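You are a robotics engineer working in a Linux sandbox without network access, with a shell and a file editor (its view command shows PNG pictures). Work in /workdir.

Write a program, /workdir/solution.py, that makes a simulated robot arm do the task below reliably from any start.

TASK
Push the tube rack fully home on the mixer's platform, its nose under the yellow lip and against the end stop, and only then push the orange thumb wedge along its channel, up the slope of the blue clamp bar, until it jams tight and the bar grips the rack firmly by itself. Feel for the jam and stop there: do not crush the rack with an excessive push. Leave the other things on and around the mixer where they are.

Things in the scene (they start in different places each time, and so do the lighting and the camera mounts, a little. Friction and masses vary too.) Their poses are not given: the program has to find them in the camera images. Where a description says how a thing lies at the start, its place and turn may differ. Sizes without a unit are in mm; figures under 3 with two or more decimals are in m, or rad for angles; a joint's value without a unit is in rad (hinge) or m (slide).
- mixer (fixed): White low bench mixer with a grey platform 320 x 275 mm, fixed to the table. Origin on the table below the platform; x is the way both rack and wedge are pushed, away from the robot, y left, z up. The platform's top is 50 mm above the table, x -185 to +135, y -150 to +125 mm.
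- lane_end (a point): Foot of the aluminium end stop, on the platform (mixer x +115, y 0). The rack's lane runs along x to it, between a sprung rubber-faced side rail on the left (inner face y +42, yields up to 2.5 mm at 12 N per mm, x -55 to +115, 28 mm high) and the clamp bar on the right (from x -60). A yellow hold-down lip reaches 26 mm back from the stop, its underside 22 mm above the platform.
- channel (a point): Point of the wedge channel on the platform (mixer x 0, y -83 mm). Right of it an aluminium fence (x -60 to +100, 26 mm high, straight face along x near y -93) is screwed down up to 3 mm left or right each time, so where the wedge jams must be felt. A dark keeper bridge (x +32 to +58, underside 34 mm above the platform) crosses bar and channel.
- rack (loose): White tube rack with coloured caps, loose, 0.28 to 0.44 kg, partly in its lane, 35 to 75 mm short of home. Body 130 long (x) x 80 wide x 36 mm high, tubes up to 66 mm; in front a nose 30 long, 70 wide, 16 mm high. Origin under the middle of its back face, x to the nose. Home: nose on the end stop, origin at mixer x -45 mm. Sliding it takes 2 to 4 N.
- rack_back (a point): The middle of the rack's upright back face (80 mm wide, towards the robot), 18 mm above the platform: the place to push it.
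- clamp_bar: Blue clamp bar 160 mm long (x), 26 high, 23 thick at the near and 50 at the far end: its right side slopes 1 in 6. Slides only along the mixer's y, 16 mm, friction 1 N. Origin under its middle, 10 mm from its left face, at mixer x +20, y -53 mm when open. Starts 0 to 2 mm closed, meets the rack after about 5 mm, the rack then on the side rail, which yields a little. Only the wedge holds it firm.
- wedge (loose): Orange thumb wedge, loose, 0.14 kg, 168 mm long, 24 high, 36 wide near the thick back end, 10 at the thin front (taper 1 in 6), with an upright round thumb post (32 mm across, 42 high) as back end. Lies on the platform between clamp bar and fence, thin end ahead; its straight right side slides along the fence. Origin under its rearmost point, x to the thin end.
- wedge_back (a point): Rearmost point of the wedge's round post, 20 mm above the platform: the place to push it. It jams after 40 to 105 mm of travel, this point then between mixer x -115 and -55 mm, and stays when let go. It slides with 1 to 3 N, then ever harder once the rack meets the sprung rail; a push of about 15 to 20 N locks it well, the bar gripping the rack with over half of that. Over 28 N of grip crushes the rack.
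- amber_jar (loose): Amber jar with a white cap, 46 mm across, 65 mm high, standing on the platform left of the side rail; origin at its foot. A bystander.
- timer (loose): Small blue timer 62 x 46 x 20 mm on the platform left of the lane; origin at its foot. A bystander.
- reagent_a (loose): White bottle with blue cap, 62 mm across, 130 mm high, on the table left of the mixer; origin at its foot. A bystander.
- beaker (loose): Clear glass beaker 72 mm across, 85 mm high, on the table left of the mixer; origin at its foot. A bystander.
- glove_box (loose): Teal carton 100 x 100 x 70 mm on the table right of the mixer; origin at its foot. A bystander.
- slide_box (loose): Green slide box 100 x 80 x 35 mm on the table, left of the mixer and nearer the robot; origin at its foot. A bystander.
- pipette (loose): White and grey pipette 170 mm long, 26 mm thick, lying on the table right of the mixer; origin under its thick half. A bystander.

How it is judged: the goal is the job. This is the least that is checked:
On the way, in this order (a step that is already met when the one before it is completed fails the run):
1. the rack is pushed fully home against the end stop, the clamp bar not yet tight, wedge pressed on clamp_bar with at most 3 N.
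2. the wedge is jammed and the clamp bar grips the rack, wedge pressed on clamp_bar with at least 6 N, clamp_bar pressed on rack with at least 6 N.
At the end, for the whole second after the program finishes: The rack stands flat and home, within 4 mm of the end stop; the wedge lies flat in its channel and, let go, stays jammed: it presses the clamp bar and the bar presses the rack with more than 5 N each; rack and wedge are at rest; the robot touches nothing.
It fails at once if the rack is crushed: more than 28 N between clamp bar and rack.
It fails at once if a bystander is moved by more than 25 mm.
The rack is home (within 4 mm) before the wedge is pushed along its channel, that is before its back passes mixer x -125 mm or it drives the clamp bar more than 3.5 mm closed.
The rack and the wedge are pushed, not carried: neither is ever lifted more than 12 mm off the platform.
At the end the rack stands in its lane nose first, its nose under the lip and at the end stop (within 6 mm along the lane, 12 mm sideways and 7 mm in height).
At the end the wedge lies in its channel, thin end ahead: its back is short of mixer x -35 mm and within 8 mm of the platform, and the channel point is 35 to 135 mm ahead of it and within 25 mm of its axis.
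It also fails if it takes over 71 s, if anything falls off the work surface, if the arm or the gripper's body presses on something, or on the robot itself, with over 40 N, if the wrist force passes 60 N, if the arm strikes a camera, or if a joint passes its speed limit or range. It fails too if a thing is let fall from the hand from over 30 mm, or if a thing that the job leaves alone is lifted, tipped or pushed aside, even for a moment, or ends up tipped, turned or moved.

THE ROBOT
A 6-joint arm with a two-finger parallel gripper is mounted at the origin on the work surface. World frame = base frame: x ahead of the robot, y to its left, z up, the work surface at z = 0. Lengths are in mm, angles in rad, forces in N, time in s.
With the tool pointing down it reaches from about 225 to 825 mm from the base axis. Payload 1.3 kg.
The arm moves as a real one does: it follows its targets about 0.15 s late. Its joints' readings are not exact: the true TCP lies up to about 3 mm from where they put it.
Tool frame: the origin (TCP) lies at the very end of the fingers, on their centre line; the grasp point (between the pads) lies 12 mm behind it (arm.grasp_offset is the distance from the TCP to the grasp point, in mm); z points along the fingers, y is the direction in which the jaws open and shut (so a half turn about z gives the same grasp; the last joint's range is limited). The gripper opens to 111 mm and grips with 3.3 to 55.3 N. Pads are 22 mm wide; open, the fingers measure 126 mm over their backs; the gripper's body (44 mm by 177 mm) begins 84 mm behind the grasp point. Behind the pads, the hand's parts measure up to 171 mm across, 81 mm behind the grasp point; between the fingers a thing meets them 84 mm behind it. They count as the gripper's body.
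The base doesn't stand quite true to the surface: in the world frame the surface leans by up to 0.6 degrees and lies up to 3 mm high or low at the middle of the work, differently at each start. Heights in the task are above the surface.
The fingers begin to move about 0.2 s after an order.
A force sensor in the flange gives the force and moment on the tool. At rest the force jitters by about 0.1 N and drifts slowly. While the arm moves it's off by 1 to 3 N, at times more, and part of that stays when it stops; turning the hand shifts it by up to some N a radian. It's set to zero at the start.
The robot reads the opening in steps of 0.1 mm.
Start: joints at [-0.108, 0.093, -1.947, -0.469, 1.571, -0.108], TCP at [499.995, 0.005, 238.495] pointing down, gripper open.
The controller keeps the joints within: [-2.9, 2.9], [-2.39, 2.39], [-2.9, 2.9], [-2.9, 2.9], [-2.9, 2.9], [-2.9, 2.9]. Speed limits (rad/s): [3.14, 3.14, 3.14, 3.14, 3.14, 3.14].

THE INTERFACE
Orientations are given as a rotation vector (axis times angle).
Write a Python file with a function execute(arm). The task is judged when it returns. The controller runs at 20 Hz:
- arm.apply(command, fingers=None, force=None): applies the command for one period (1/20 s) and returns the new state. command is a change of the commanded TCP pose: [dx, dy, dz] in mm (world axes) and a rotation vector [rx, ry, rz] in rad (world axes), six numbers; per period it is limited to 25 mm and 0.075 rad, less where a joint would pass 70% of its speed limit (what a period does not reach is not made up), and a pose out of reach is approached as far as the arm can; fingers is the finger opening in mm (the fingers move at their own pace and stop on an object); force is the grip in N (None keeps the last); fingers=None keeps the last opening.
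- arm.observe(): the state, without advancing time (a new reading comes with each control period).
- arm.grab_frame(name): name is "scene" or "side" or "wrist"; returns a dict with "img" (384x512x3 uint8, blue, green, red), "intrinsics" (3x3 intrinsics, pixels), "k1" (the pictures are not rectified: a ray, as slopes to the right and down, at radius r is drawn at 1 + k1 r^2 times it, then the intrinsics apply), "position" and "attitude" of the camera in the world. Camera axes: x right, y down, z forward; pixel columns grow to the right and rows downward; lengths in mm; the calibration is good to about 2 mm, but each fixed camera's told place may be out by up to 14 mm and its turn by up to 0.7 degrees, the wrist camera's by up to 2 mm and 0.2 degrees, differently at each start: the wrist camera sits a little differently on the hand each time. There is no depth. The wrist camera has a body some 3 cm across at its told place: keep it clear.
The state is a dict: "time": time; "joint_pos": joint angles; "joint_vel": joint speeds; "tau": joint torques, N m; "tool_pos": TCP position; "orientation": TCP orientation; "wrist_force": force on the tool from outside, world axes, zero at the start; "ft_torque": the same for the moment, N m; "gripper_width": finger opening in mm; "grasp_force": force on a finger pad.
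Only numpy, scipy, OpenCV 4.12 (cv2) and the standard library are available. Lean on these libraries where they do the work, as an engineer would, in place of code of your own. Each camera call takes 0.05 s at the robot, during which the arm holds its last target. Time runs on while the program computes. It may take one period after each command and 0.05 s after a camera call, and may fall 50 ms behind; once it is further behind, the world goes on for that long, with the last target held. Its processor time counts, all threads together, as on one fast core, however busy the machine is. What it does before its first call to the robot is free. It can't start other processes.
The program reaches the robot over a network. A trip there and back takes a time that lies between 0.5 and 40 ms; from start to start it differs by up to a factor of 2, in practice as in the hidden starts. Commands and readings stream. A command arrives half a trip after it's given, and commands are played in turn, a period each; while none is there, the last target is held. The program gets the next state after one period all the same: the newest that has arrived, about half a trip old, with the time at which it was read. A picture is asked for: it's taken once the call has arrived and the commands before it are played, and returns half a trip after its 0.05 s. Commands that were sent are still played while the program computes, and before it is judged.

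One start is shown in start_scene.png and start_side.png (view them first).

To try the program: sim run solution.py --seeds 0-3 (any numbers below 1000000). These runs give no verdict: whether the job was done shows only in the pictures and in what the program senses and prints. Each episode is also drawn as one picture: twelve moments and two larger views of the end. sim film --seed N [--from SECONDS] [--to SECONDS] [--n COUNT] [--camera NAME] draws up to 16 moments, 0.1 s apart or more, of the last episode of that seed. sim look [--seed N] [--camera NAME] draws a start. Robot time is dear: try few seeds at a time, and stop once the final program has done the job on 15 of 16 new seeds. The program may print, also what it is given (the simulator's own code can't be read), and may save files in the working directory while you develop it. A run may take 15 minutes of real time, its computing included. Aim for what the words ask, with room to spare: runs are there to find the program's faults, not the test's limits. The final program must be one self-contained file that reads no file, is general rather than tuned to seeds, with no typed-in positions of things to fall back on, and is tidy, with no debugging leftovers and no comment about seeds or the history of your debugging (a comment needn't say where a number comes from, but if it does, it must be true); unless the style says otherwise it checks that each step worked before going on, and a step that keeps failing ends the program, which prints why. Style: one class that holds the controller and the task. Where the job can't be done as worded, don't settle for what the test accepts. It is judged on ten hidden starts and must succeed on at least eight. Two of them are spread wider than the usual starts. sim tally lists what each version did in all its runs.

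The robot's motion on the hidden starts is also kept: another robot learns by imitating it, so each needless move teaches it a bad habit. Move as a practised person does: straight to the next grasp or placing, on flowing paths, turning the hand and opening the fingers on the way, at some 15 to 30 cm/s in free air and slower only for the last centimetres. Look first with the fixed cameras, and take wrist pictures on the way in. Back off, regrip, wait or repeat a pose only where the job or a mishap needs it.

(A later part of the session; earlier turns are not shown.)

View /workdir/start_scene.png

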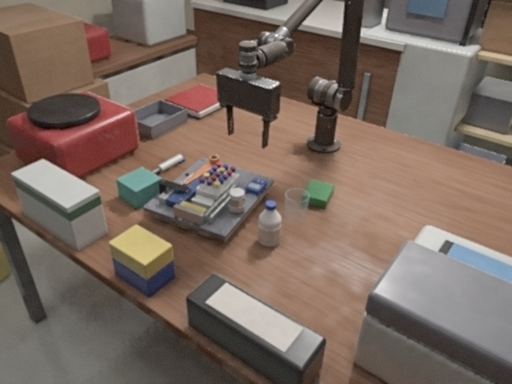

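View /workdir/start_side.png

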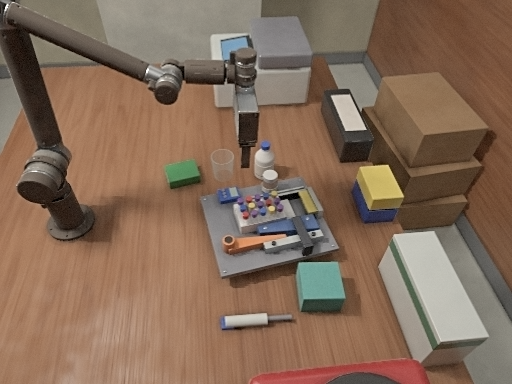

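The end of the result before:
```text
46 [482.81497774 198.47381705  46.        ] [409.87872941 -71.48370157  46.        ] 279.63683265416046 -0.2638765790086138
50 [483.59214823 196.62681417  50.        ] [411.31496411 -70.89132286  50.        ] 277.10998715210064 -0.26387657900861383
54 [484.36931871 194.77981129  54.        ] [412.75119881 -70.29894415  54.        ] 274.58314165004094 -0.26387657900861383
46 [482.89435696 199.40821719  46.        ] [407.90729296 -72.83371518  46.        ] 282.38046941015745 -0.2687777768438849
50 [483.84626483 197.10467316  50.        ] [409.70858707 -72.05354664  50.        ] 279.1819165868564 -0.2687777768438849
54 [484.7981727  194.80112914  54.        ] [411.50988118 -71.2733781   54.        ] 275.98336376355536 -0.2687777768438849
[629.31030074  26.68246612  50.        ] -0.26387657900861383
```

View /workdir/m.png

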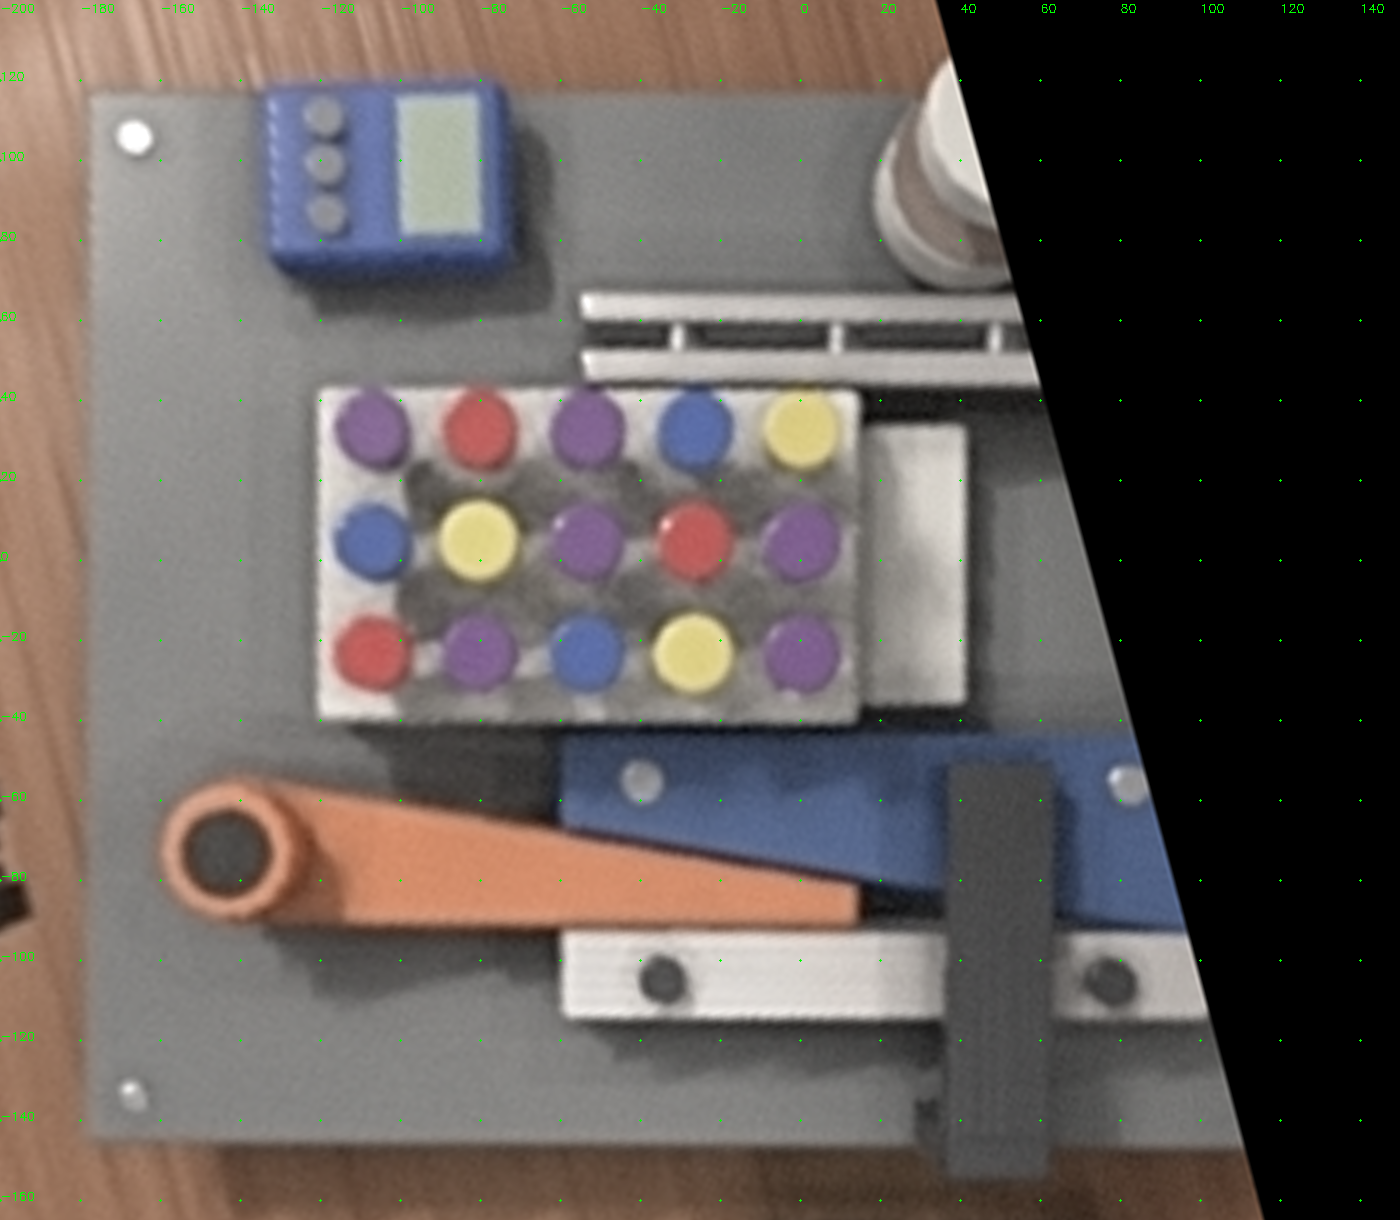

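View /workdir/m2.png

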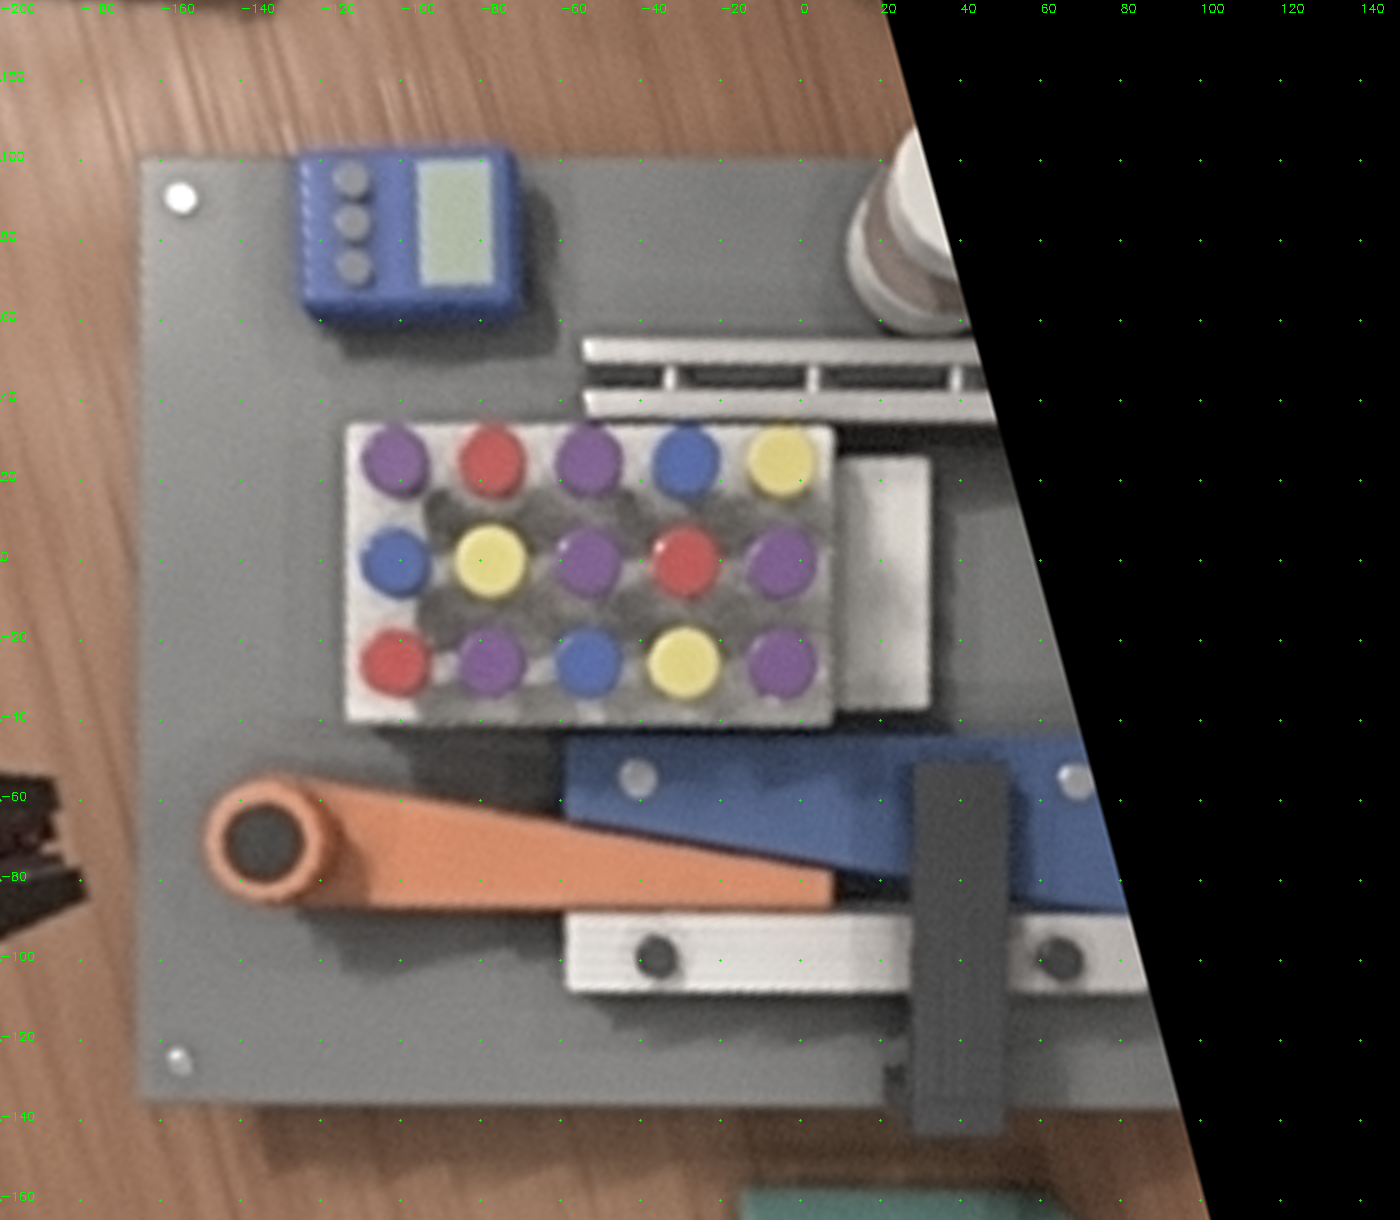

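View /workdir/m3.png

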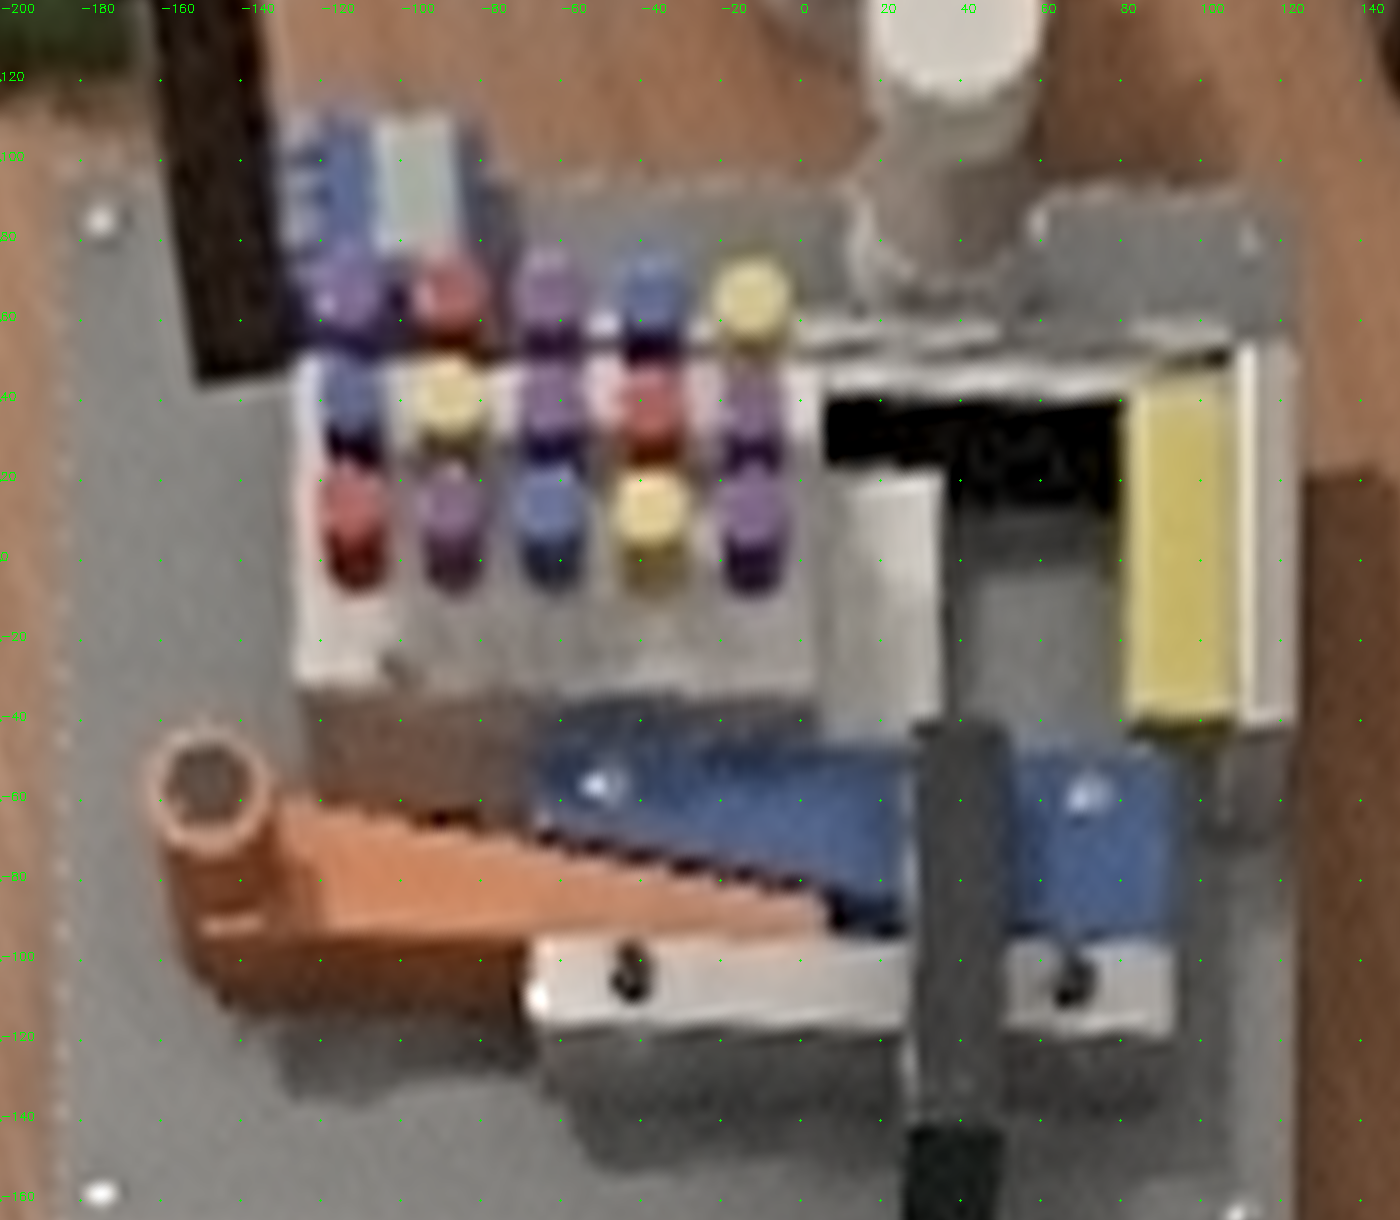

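```bash
cd /workdir; cat > solution.py <<'E'
"""Push the tube rack home on the mixer, then jam the thumb wedge by feel.

The fixed cameras find the mixer roughly. A wrist picture taken on the way in
fixes the mixer, the rack and the wedge's post. Both are then pushed with the
tips of the shut fingers, and each push is ended by the wrist force.

Units are mm, rad, N and s. The mixer frame used here has z = 0 on the platform.
"""
import cv2
import numpy as np
from scipy.optimize import least_squares
from scipy.spatial.transform import Rotation

# Robot
DT = 0.05
LAG_PERIODS = 3
START_TARGET = (499.995, 0.005, 238.495)
POINTING_DOWN = Rotation.from_rotvec([np.pi, 0, 0])
TILT = 0.17                 # the tips lead, so that they alone touch
TIP_AHEAD = 11.0            # from the TCP to the pushing edge
PUSH_HEIGHT = 16.0
AIR_SPEED = 270.0
ACCELERATION = 600.0

# Mixer, rack and wedge
PLATFORM_HEIGHT = 50.0
RACK_HOME_X = -45.0
RACK_START_X = (-120.0, -80.0)
CAP_CENTRES = [(65 + 24 * i, 25 * j) for i in range(-2, 3) for j in (-1, 0, 1)]
CAP_HEIGHT = 66.0
POST_RADIUS = 16.0
POST_HEIGHT = 42.0
POST_Y = -75.0              # with the wedge against a centred fence
TAPER = 6.0
SNUG_X = -96.0              # wedge's back when all play is gone, fence centred
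JAM_X = (-115.0, -55.0)
GRIP_PER_MM = 12.0 / TAPER  # rail stiffness seen through the taper

# Forces
SEAT_FORCE = 8.0
JAM_FORCE = 17.0

# Patches for the rough search: height, then (outline, weight) painted in turn.
# A positive weight expects a warm colour, a negative one grey or blue.
PLATFORM_PATCHES = (0.0, [
    ([(-210, -175), (160, -175), (160, 150), (-210, 150)], 1.0),
    ([(-185, -150), (135, -150), (135, 125), (-185, 125)], -1.0),
    ([(-160, -120), (110, -120), (110, 95), (-160, 95)], 0.0)])
FIXTURE_PATCHES = (25.0, [
    ([(-60, -43), (30, -43), (30, -81), (-60, -66)], -1.0),
    ([(60, -43), (100, -43), (100, -93), (60, -86)], -1.0),
    ([(-145, -57), (5, -82), (5, -92), (-145, -92)], 1.0),
    ([(89, -40), (115, -40), (115, 40), (89, 40)], 1.0)])

# Edges for the fine fit: from, to, height, the picture channel that is higher
# on the edge's left, and whether the edge shifts with the fence.
EDGES = [
    ((-185, -145), (-185, 120), 0, "warmth", False),
    ((-180, 125), (130, 125), 0, "warmth", False),
    ((130, -150), (-180, -150), 0, "warmth", False),
    ((60, 66), (-52, 66), 28, "light", False),
    ((-57, -115), (25, -115), 26, "light", True),
    ((-60, -96), (-60, -112), 26, "light", True)]


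class TaskFailed(Exception):
    """A step could not be completed."""


def turn(yaw):
    """Rotation matrix about the vertical."""
    c, s = np.cos(yaw), np.sin(yaw)
    return np.array([[c, -s, 0], [s, c, 0], [0, 0, 1]])


def to_world(pose, points):
    """Points of a frame with pose (x, y, z, yaw), in the world."""
    return np.asarray(points, float) @ turn(pose[3]).T + pose[:3]


def to_local(pose, points):
    """World points in the frame with pose (x, y, z, yaw)."""
    return (np.asarray(points, float) - pose[:3]) @ turn(pose[3])


def ease(u):
    """Smooth step from 0 to 1."""
    u = np.clip(u, 0.0, 1.0)
    return u * u * (3 - 2 * u)


def bezier(controls):
    """Closely spaced points of a Bezier curve."""
    u = np.linspace(0, 1, 80)[:, None, None]
    points = np.asarray(controls, float)[None]
    while points.shape[1] > 1:
        points = (1 - u) * points[:, :-1] + u * points[:, 1:]
    return points[:, 0]


def timed(path, end_speed, top_speed=AIR_SPEED):
    """One point per period along a path, from rest, easing off in bends."""
    chords = np.diff(path, axis=0)
    ds = np.maximum(np.linalg.norm(chords, axis=1), 1e-6)
    bend = np.linalg.norm(np.diff(chords / ds[:, None], axis=0), axis=1) / ds[1:]
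    v = np.minimum(top_speed, np.sqrt(ACCELERATION / (bend + 1e-9)))
    v = np.r_[0.0, v, end_speed]
    for i in range(len(ds)):
        v[i + 1] = min(v[i + 1], np.sqrt(v[i] ** 2 + 2 * ACCELERATION * ds[i]))
    for i in reversed(range(len(ds))):
        v[i] = min(v[i], np.sqrt(v[i + 1] ** 2 + 2 * ACCELERATION * ds[i]))
    t = np.r_[0.0, np.cumsum(2 * ds / (v[:-1] + v[1:]))]
    ticks = np.linspace(0, t[-1], int(np.ceil(t[-1] / DT)) + 1)[1:]
    return np.stack([np.interp(ticks, t, axis) for axis in path.T], axis=1)


class RackClamper:
    """The arm's controller, its eyes and the task."""

    def __init__(self, arm):
        self.arm = arm
        self.state = arm.observe()
        self.target = np.array(START_TARGET)
        self.attitude = POINTING_DOWN
        self.trim = np.zeros(3)
        self.goals = [self.target] * (LAG_PERIODS + 1)
        self.forces = []
        self.mixer = None       # pose (x, y, z, yaw) in the world
        self.fence_shift = 0.0
        self.rack = None        # (x, y) of the back face, mixer frame
        self.post = None        # (x, y) of the post's axis, mixer frame

    # ------------------------------------------------------------- pictures

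    def look(self, camera):
        """Take a picture and add its colour channels, NaN where the hand is."""
        view = self.arm.grab_frame(camera)
        view["axes"] = Rotation.from_rotvec(view["attitude"]).as_matrix()
        b, g, r = cv2.split(cv2.GaussianBlur(view["img"].astype(np.float32), (0, 0), 0.7))
        total = b + g + r + 30
        view["warmth"] = (r - b) / total
        view["colour"] = np.hypot(r - g, g - b) / total
        view["light"] = np.log(total) / 4
        if camera == "wrist":
            for channel in ("warmth", "colour", "light"):
                view[channel][298:] = np.nan
                fingers = np.array([(230, 216), (268, 216), (290, 300), (196, 300)])
                cv2.fillConvexPoly(view[channel], fingers, np.nan)
        return view

    @staticmethod
    def sample(view, channel, points):
        """A channel's values at a 2-D array of world points, NaN where unseen."""
        rays = (points - view["position"]) @ view["axes"]
        slopes = rays[..., :2] / rays[..., 2:]
        slopes *= 1 + view["k1"] * np.sum(slopes ** 2, axis=-1, keepdims=True)
        k = view["intrinsics"]
        pixels = (slopes * np.diag(k)[:2] + k[:2, 2]).astype(np.float32)
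        return cv2.remap(view[channel], pixels, None, cv2.INTER_LINEAR, borderValue=np.nan)

    def plan_view(self, view, channel, pose, xs, ys, height):
        """A channel redrawn on a level grid (columns xs, rows ys) of a frame."""
        x, y = np.meshgrid(xs, ys)
        grid = np.stack([x, y, np.full(x.shape, height)], axis=-1)
        return self.sample(view, channel, to_world(pose, grid))

    def search_mixer(self, views, guess, reach, yaws, cell):
        """The mixer pose near a guess whose colour patches best fit the views."""
        half, span = int(250 / cell), int(reach / cell)
        axis = np.arange(-half - span, half + span + 1) * cell
        scores = np.zeros((len(yaws), 2 * span + 1, 2 * span + 1), np.float32)
        for (height, patches), neutral, contrast in ((PLATFORM_PATCHES, 0.08, 0.05),
                                                     (FIXTURE_PATCHES, 0.02, 0.15)):
            plans = [self.plan_view(v, "warmth", guess, axis, axis, height) for v in views]
            plan = np.nan_to_num(np.clip((np.array(plans) - neutral) / contrast, -1, 1)).mean(0)
            for score, yaw in zip(scores, yaws):
                template = np.zeros((2 * half + 1,) * 2, np.float32)
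                for outline, weight in patches:
                    corners = np.array(outline) @ turn(yaw)[:2, :2].T / cell + half
                    cv2.fillConvexPoly(template, np.int32(corners * 16), weight, shift=4)
                template[template > 0] /= template[template > 0].sum()
                template[template < 0] /= -template[template < 0].sum()
                score += cv2.matchTemplate(plan, template, cv2.TM_CCORR) / 4
        k, row, col = np.unravel_index(scores.argmax(), scores.shape)
        origin = to_world(guess, [(col - span) * cell, (row - span) * cell, 0])
        return np.r_[origin, guess[3] + yaws[k]], scores.max()

    def fit_edges(self, view, pose, fence_shift, reach):
        """Refine the mixer pose and the fence's shift; count the edge points that agree."""
        offsets = np.arange(-reach, reach + 0.1, 0.5)
        found = []
        for start, end, height, channel, on_fence in EDGES:
            start, end = np.array([*start, height]), np.array([*end, height])
            length = np.linalg.norm(end - start)
            normal = np.cross([0, 0, 1], end - start) / length
            marks = np.linspace(start, end, int(length / 4) + 1)
            shift = np.array([0, fence_shift * on_fence, 0])
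            combs = to_world(pose, (marks + shift)[:, None] + offsets[:, None] * normal)
            profiles = self.sample(view, channel, combs)
            rise = profiles[:, 4:] - profiles[:, :-4]
            for mark, comb, row in zip(marks, combs, rise):
                if row.max() > 0.025:
                    found.append([*comb[row.argmax() + 2], *mark, *normal, on_fence])
        if len(found) < 40:
            return pose, fence_shift, 0
        points, marks, normals, on_fence = np.split(np.array(found), [3, 6, 9], axis=1)
        rays = points - view["position"]

        def misfit(p):
            depth = (p[2] + marks[:, 2:] - view["position"][2]) / rays[:, 2:]
            local = to_local(p, view["position"] + depth * rays) - on_fence * [0, p[4], 0]
            priors = [(p[2] - PLATFORM_HEIGHT) / 10, p[4] / 10]
            return np.r_[np.sum((local - marks) * normals, axis=1), priors]

        fit = least_squares(misfit, np.r_[pose, fence_shift], x_scale=[1, 1, 1, 0.01, 1],
                            loss="soft_l1", f_scale=0.5, max_nfev=12)
        return fit.x[:4], fit.x[4], int(np.sum(np.abs(fit.fun) < 1.2))

    def match(self, view, channel, height, discs, x_range, y_range):
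        """Where on the mixer a pattern of discs (x, y, radius, value) fits best, and how well."""
        discs = np.array(discs, float)
        low = (discs[:, :2] - discs[:, 2:3]).min(0) - 3
        high = (discs[:, :2] + discs[:, 2:3]).max(0) + 3
        x, y = np.meshgrid(np.arange(low[0], high[0] + 1), np.arange(low[1], high[1] + 1))
        template = np.zeros(x.shape, np.float32)
        for cx, cy, radius, value in discs:
            template[np.hypot(x - cx, y - cy) <= radius] = value
        xs = np.arange(x_range[0] + low[0], x_range[1] + high[0] + 1)
        ys = np.arange(y_range[0] + low[1], y_range[1] + high[1] + 1)
        plan = np.nan_to_num(self.plan_view(view, channel, self.mixer, xs, ys, height))
        scores = cv2.matchTemplate(np.minimum(plan, 0.16), template, cv2.TM_CCOEFF_NORMED)
        _, best, _, (col, row) = cv2.minMaxLoc(scores)
        return np.array([x_range[0] + col, y_range[0] + row], float), best

    def find_rack(self, view, x_range):
        caps = [(x, y, 8.5, 1) for x, y in CAP_CENTRES]
        return self.match(view, "colour", CAP_HEIGHT, caps, x_range, (-10, 10))

    def find_post(self, view, x_range):
        ring = [(0, 0, POST_RADIUS, 1), (0, 0, 10.5, 0)]
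        return self.match(view, "warmth", POST_HEIGHT, ring, x_range, (-95, -55))

    def find_mixer(self):
        """Place the mixer roughly with the fixed cameras."""
        guess = np.array([600.0, 0.0, PLATFORM_HEIGHT, 0.0])
        for _ in range(2):
            views = [self.look("side"), self.look("scene")]
            self.mixer, score = self.search_mixer(views, guess, 300, np.arange(-0.9, 0.91, 0.06), 6)
            print("coarse", self.mixer.round(3), score)
            if score > 0.3:
                return
        raise TaskFailed("the fixed cameras do not show the mixer")

    def survey(self, view):
        """Measure mixer, rack and post in a wrist picture, in slices that each fit in a period."""
        pose, score = self.search_mixer([view], self.mixer, 48, np.arange(-0.15, 0.151, 0.03), 4)
        yield
        shift = 0.0
        for reach in (10, 4):
            pose, shift, agreeing = self.fit_edges(view, pose, shift, reach)
            yield
        print("fine", score, pose.round(3), shift, agreeing)
        if agreeing < 80 or abs(pose[2] - PLATFORM_HEIGHT) > 12:
            return
        self.mixer, self.fence_shift = pose, shift
        rack, rack_score = self.find_rack(view, (-135, -65))
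        post, post_score = self.find_post(view, (-175, -105))
        print("parts", rack, rack_score, post, post_score)
        if min(rack_score, post_score) > 0.45:
            self.rack, self.post = rack, post

    # --------------------------------------------------------------- motion

    def step(self, goal, attitude=None, pushing=False):
        """Run one period towards a world goal, trimming out the arm's steady tracking error."""
        self.goals = self.goals[1:] + [np.array(goal)]
        error = self.goals[0] - self.state["tool_pos"]
        travel = self.goals[-1] - self.goals[0]
        if pushing:
            travel = turn(self.mixer[3])[:, 0]
        if np.linalg.norm(travel) > 0.1:
            error -= travel * (error @ travel) / (travel @ travel)
        self.trim = np.clip(self.trim + 0.0 * error, -6, 6)
        attitude = self.attitude if attitude is None else attitude
        target = goal + self.trim
        command = np.r_[target - self.target, (attitude * self.attitude.inv()).as_rotvec()]
        self.target, self.attitude = target, attitude
        self.state = self.arm.apply(command, fingers=0, force=30)
        self.forces.append(np.array(self.state["wrist_force"]))

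    def goal(self):
        """The last goal, in the mixer frame."""
        return to_local(self.mixer, self.goals[-1])

    def tip(self):
        """The pushing edge of the fingers, in the mixer frame."""
        return to_local(self.mixer, self.state["tool_pos"]) + [TIP_AHEAD, 0, 0]

    def push_attitude(self):
        return Rotation.from_euler("yz", [-TILT, self.mixer[3]]) * POINTING_DOWN

    def follow(self, points):
        """Play mixer-frame points, one a period."""
        for point in to_world(self.mixer, points):
            self.step(point)

    def push(self, lane, speed_at, force, limit_x):
        """Push along x until the force is felt (True) or the tips pass limit_x (False)."""
        ahead = turn(self.mixer[3])[:, 0]
        rest = np.median(self.forces[-8:], axis=0)
        x = self.goal()[0]
        speed = np.linalg.norm(self.goals[-1] - self.goals[-2]) / DT
        while self.tip()[0] < limit_x:
            load = (rest - self.forces[-1]) @ ahead
            if load >= force:
                return True
            speed = min(speed_at(x + TIP_AHEAD, load), speed + ACCELERATION * DT)
            x += speed * DT
            self.step(to_world(self.mixer, [x, lane(x + TIP_AHEAD), PUSH_HEIGHT]), pushing=True)
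        return False

    # ----------------------------------------------------------------- task

    def approach_rack(self):
        """Swoop down behind the rack, correcting the path from a wrist picture on the way."""
        def route(rack_x, rack_y):
            x = rack_x - TIP_AHEAD
            below = to_world(self.mixer, [(x - 35, rack_y, 170), (x - 35, rack_y, 150),
                                          (x - 35, rack_y, PUSH_HEIGHT + 10),
                                          (x - 30, rack_y, PUSH_HEIGHT), (x - 6, rack_y, PUSH_HEIGHT)])
            return bezier([START_TARGET, *below])

        rough = route(RACK_START_X[0] + 10, 0.0)
        points = timed(rough, 45)
        swing = (self.push_attitude() * POINTING_DOWN.inv()).as_rotvec()
        shot = int(np.argmax(points[:, 2] < self.mixer[2] + 135))
        for i in range(shot):
            self.step(points[i], Rotation.from_rotvec(swing * ease((i + 1) / (shot + 2))) * POINTING_DOWN)
        i = shot
        attitude = self.push_attitude()
        for _ in self.survey(self.look("wrist")):
            self.step(points[i], attitude)
            i += 1
        if self.rack is None:
            raise TaskFailed("the wrist camera does not show the rack and the wedge")
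        correction = route(*self.rack)[-1] - rough[-1]
        swing = (self.push_attitude() * attitude.inv()).as_rotvec()
        rest = points[i:]
        for k, point in enumerate(rest):
            share = ease((k + 1) / (0.8 * len(rest)))
            self.step(point + share * correction, Rotation.from_rotvec(swing * share) * attitude)

    def seat_rack(self):
        """Slide the rack up its lane until the end stop is felt."""
        def speed_at(x, load):
            if x < self.rack[0] + 3:
                return 45
            return np.clip(5 * (RACK_HOME_X - 2 - x), 12, 80)

        def lane(x):
            return np.interp(x, [self.rack[0], RACK_HOME_X], [self.rack[1], 0])

        felt = self.push(lane, speed_at, SEAT_FORCE, RACK_HOME_X + 8)
        print("seat", felt, self.tip(), self.state["time"])

    def approach_wedge(self):
        """Draw back from the rack and swing round behind the post."""
        x0, y0, z = self.tip() - [TIP_AHEAD, 0, 0]
        x, y = self.post[0] - POST_RADIUS - TIP_AHEAD, self.post[1]
        z = PUSH_HEIGHT
        path = bezier([(x0, y0, z), (x + 10, y0, z + 10), (x - 35, y0, z + 10),
                       (x - 35, y, z), (x - 30, y, z), (x - 6, y, z)])
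        self.follow(timed(path, 45))

    def jam_wedge(self):
        """Slide the wedge up its channel until it is felt to jam."""
        back = self.post[0] - POST_RADIUS
        snug = SNUG_X - TAPER * self.fence_shift

        def speed_at(x, load):
            if x < back + 3:
                return 45
            return min(np.clip(4 * (snug - x), 15, 60), max(4, 2 * (JAM_FORCE - load)) if load > 6 else 60)

        def lane(x):
            return np.interp(x, [back, snug], [self.post[1], POST_Y + self.fence_shift])

        felt = self.push(lane, speed_at, JAM_FORCE, JAM_X[1] + 5)
        print("jam", felt, self.tip(), snug, self.state["time"])

    def withdraw(self):
        x, y, z = self.tip() - [TIP_AHEAD, 0, 0]
        self.follow(timed(bezier([(x, y, z), (x - 25, y, z), (x - 25, y, z + 90)]), 0))
        for _ in range(4):
            self.step(self.goals[-1])
        view = self.look("wrist")
        print("end", self.find_rack(view, (-65, -35)), self.find_post(view, (-140, -30)))

    def run(self):
        try:
            self.find_mixer()
            self.approach_rack()
            self.seat_rack()
            self.approach_wedge()
            self.jam_wedge()
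            self.withdraw()
        except TaskFailed as reason:
            print(f"Stopped: {reason}.")


def execute(arm):
    RackClamper(arm).run()
E
cat > off.py <<'E'
import pickle,time,numpy as np,solution as S
d=pickle.load(open('data/cap_0.pkl','rb'))
class A:
    k=2
    def observe(s):return d[0]['state']
    def grab_frame(s,n):return dict(d[{'scene':0,'side':1,'wrist':s.k}[n]])
a=A();c=S.RackClamper(a)
t=time.process_time();c.find_mixer();print(time.process_time()-t)
for a.k in (2,3):
  t=time.process_time()
  for _ in c.survey(c.look('wrist')): print(time.process_time()-t);t=time.process_time()
  print(time.process_time()-t)
E
python3 off.py
cat > mkdev.sh <<'E'
cat solution.py > dev.py
cat >> dev.py <<'P'

class Rec:
    def __init__(s,arm): s.arm=arm; s.log=[]; s.frames=[]; s.c=None
    def observe(s): return s.arm.observe()
    def apply(s,cmd,**k):
        st=s.arm.apply(cmd,**k); s.log.append((np.array(cmd),st,s.c.goals[-1].copy())); return st
    def grab_frame(s,n):
        f=s.arm.grab_frame(n); s.frames.append(dict(f,name=n,i=len(s.log))); return f
def execute(arm):
    import pickle,os
    r=Rec(arm); c=RackClamper(r); r.c=c
    try: c.run()
    finally:
        k=len([f for f in os.listdir('/workdir/data') if f.startswith('run')])
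        name=f'/workdir/data/run_{k:03d}_{int(c.mixer[0]*100)}.pkl'
        print(name)
        pickle.dump(dict(log=r.log,frames=r.frames,mixer=c.mixer,rack=c.rack,post=c.post,fence=c.fence_shift),open(name,'wb'))
P
E
python3 -c "import matplotlib; print(matplotlib.__version__)"
```

```text
coarse [ 6.18e+02  2.40e+01  5.00e+01 -3.00e-01] 0.5695523
0.46046339000000014
0.11829096100000003
0.015628863999999965
0.007351771999999812
fine 0.5051712 [ 6.29738e+02  2.48150e+01  5.71470e+01 -2.70000e-01] 2.919625568402684 164
parts [-119.   -1.] 0.8696138262748718 [-137.  -71.] 0.5481496453285217
0.012693153999999929
0.11573771799999966
0.014546750999999691
0.007403201999999887
fine 0.59867847 [ 6.29904e+02  2.49730e+01  5.80650e+01 -2.71000e-01] 2.9158596911671455 212
parts [-119.    0.] 0.845618486404419 [-136.  -71.] 0.47556617856025696
0.011225872999999886
Traceback (most recent call last):
  File "<string>", line 1, in <module>
    import matplotlib; print(matplotlib.__version__)
    ^^^^^^^^^^^^^^^^^
ModuleNotFoundError: No module named 'matplotlib'
```

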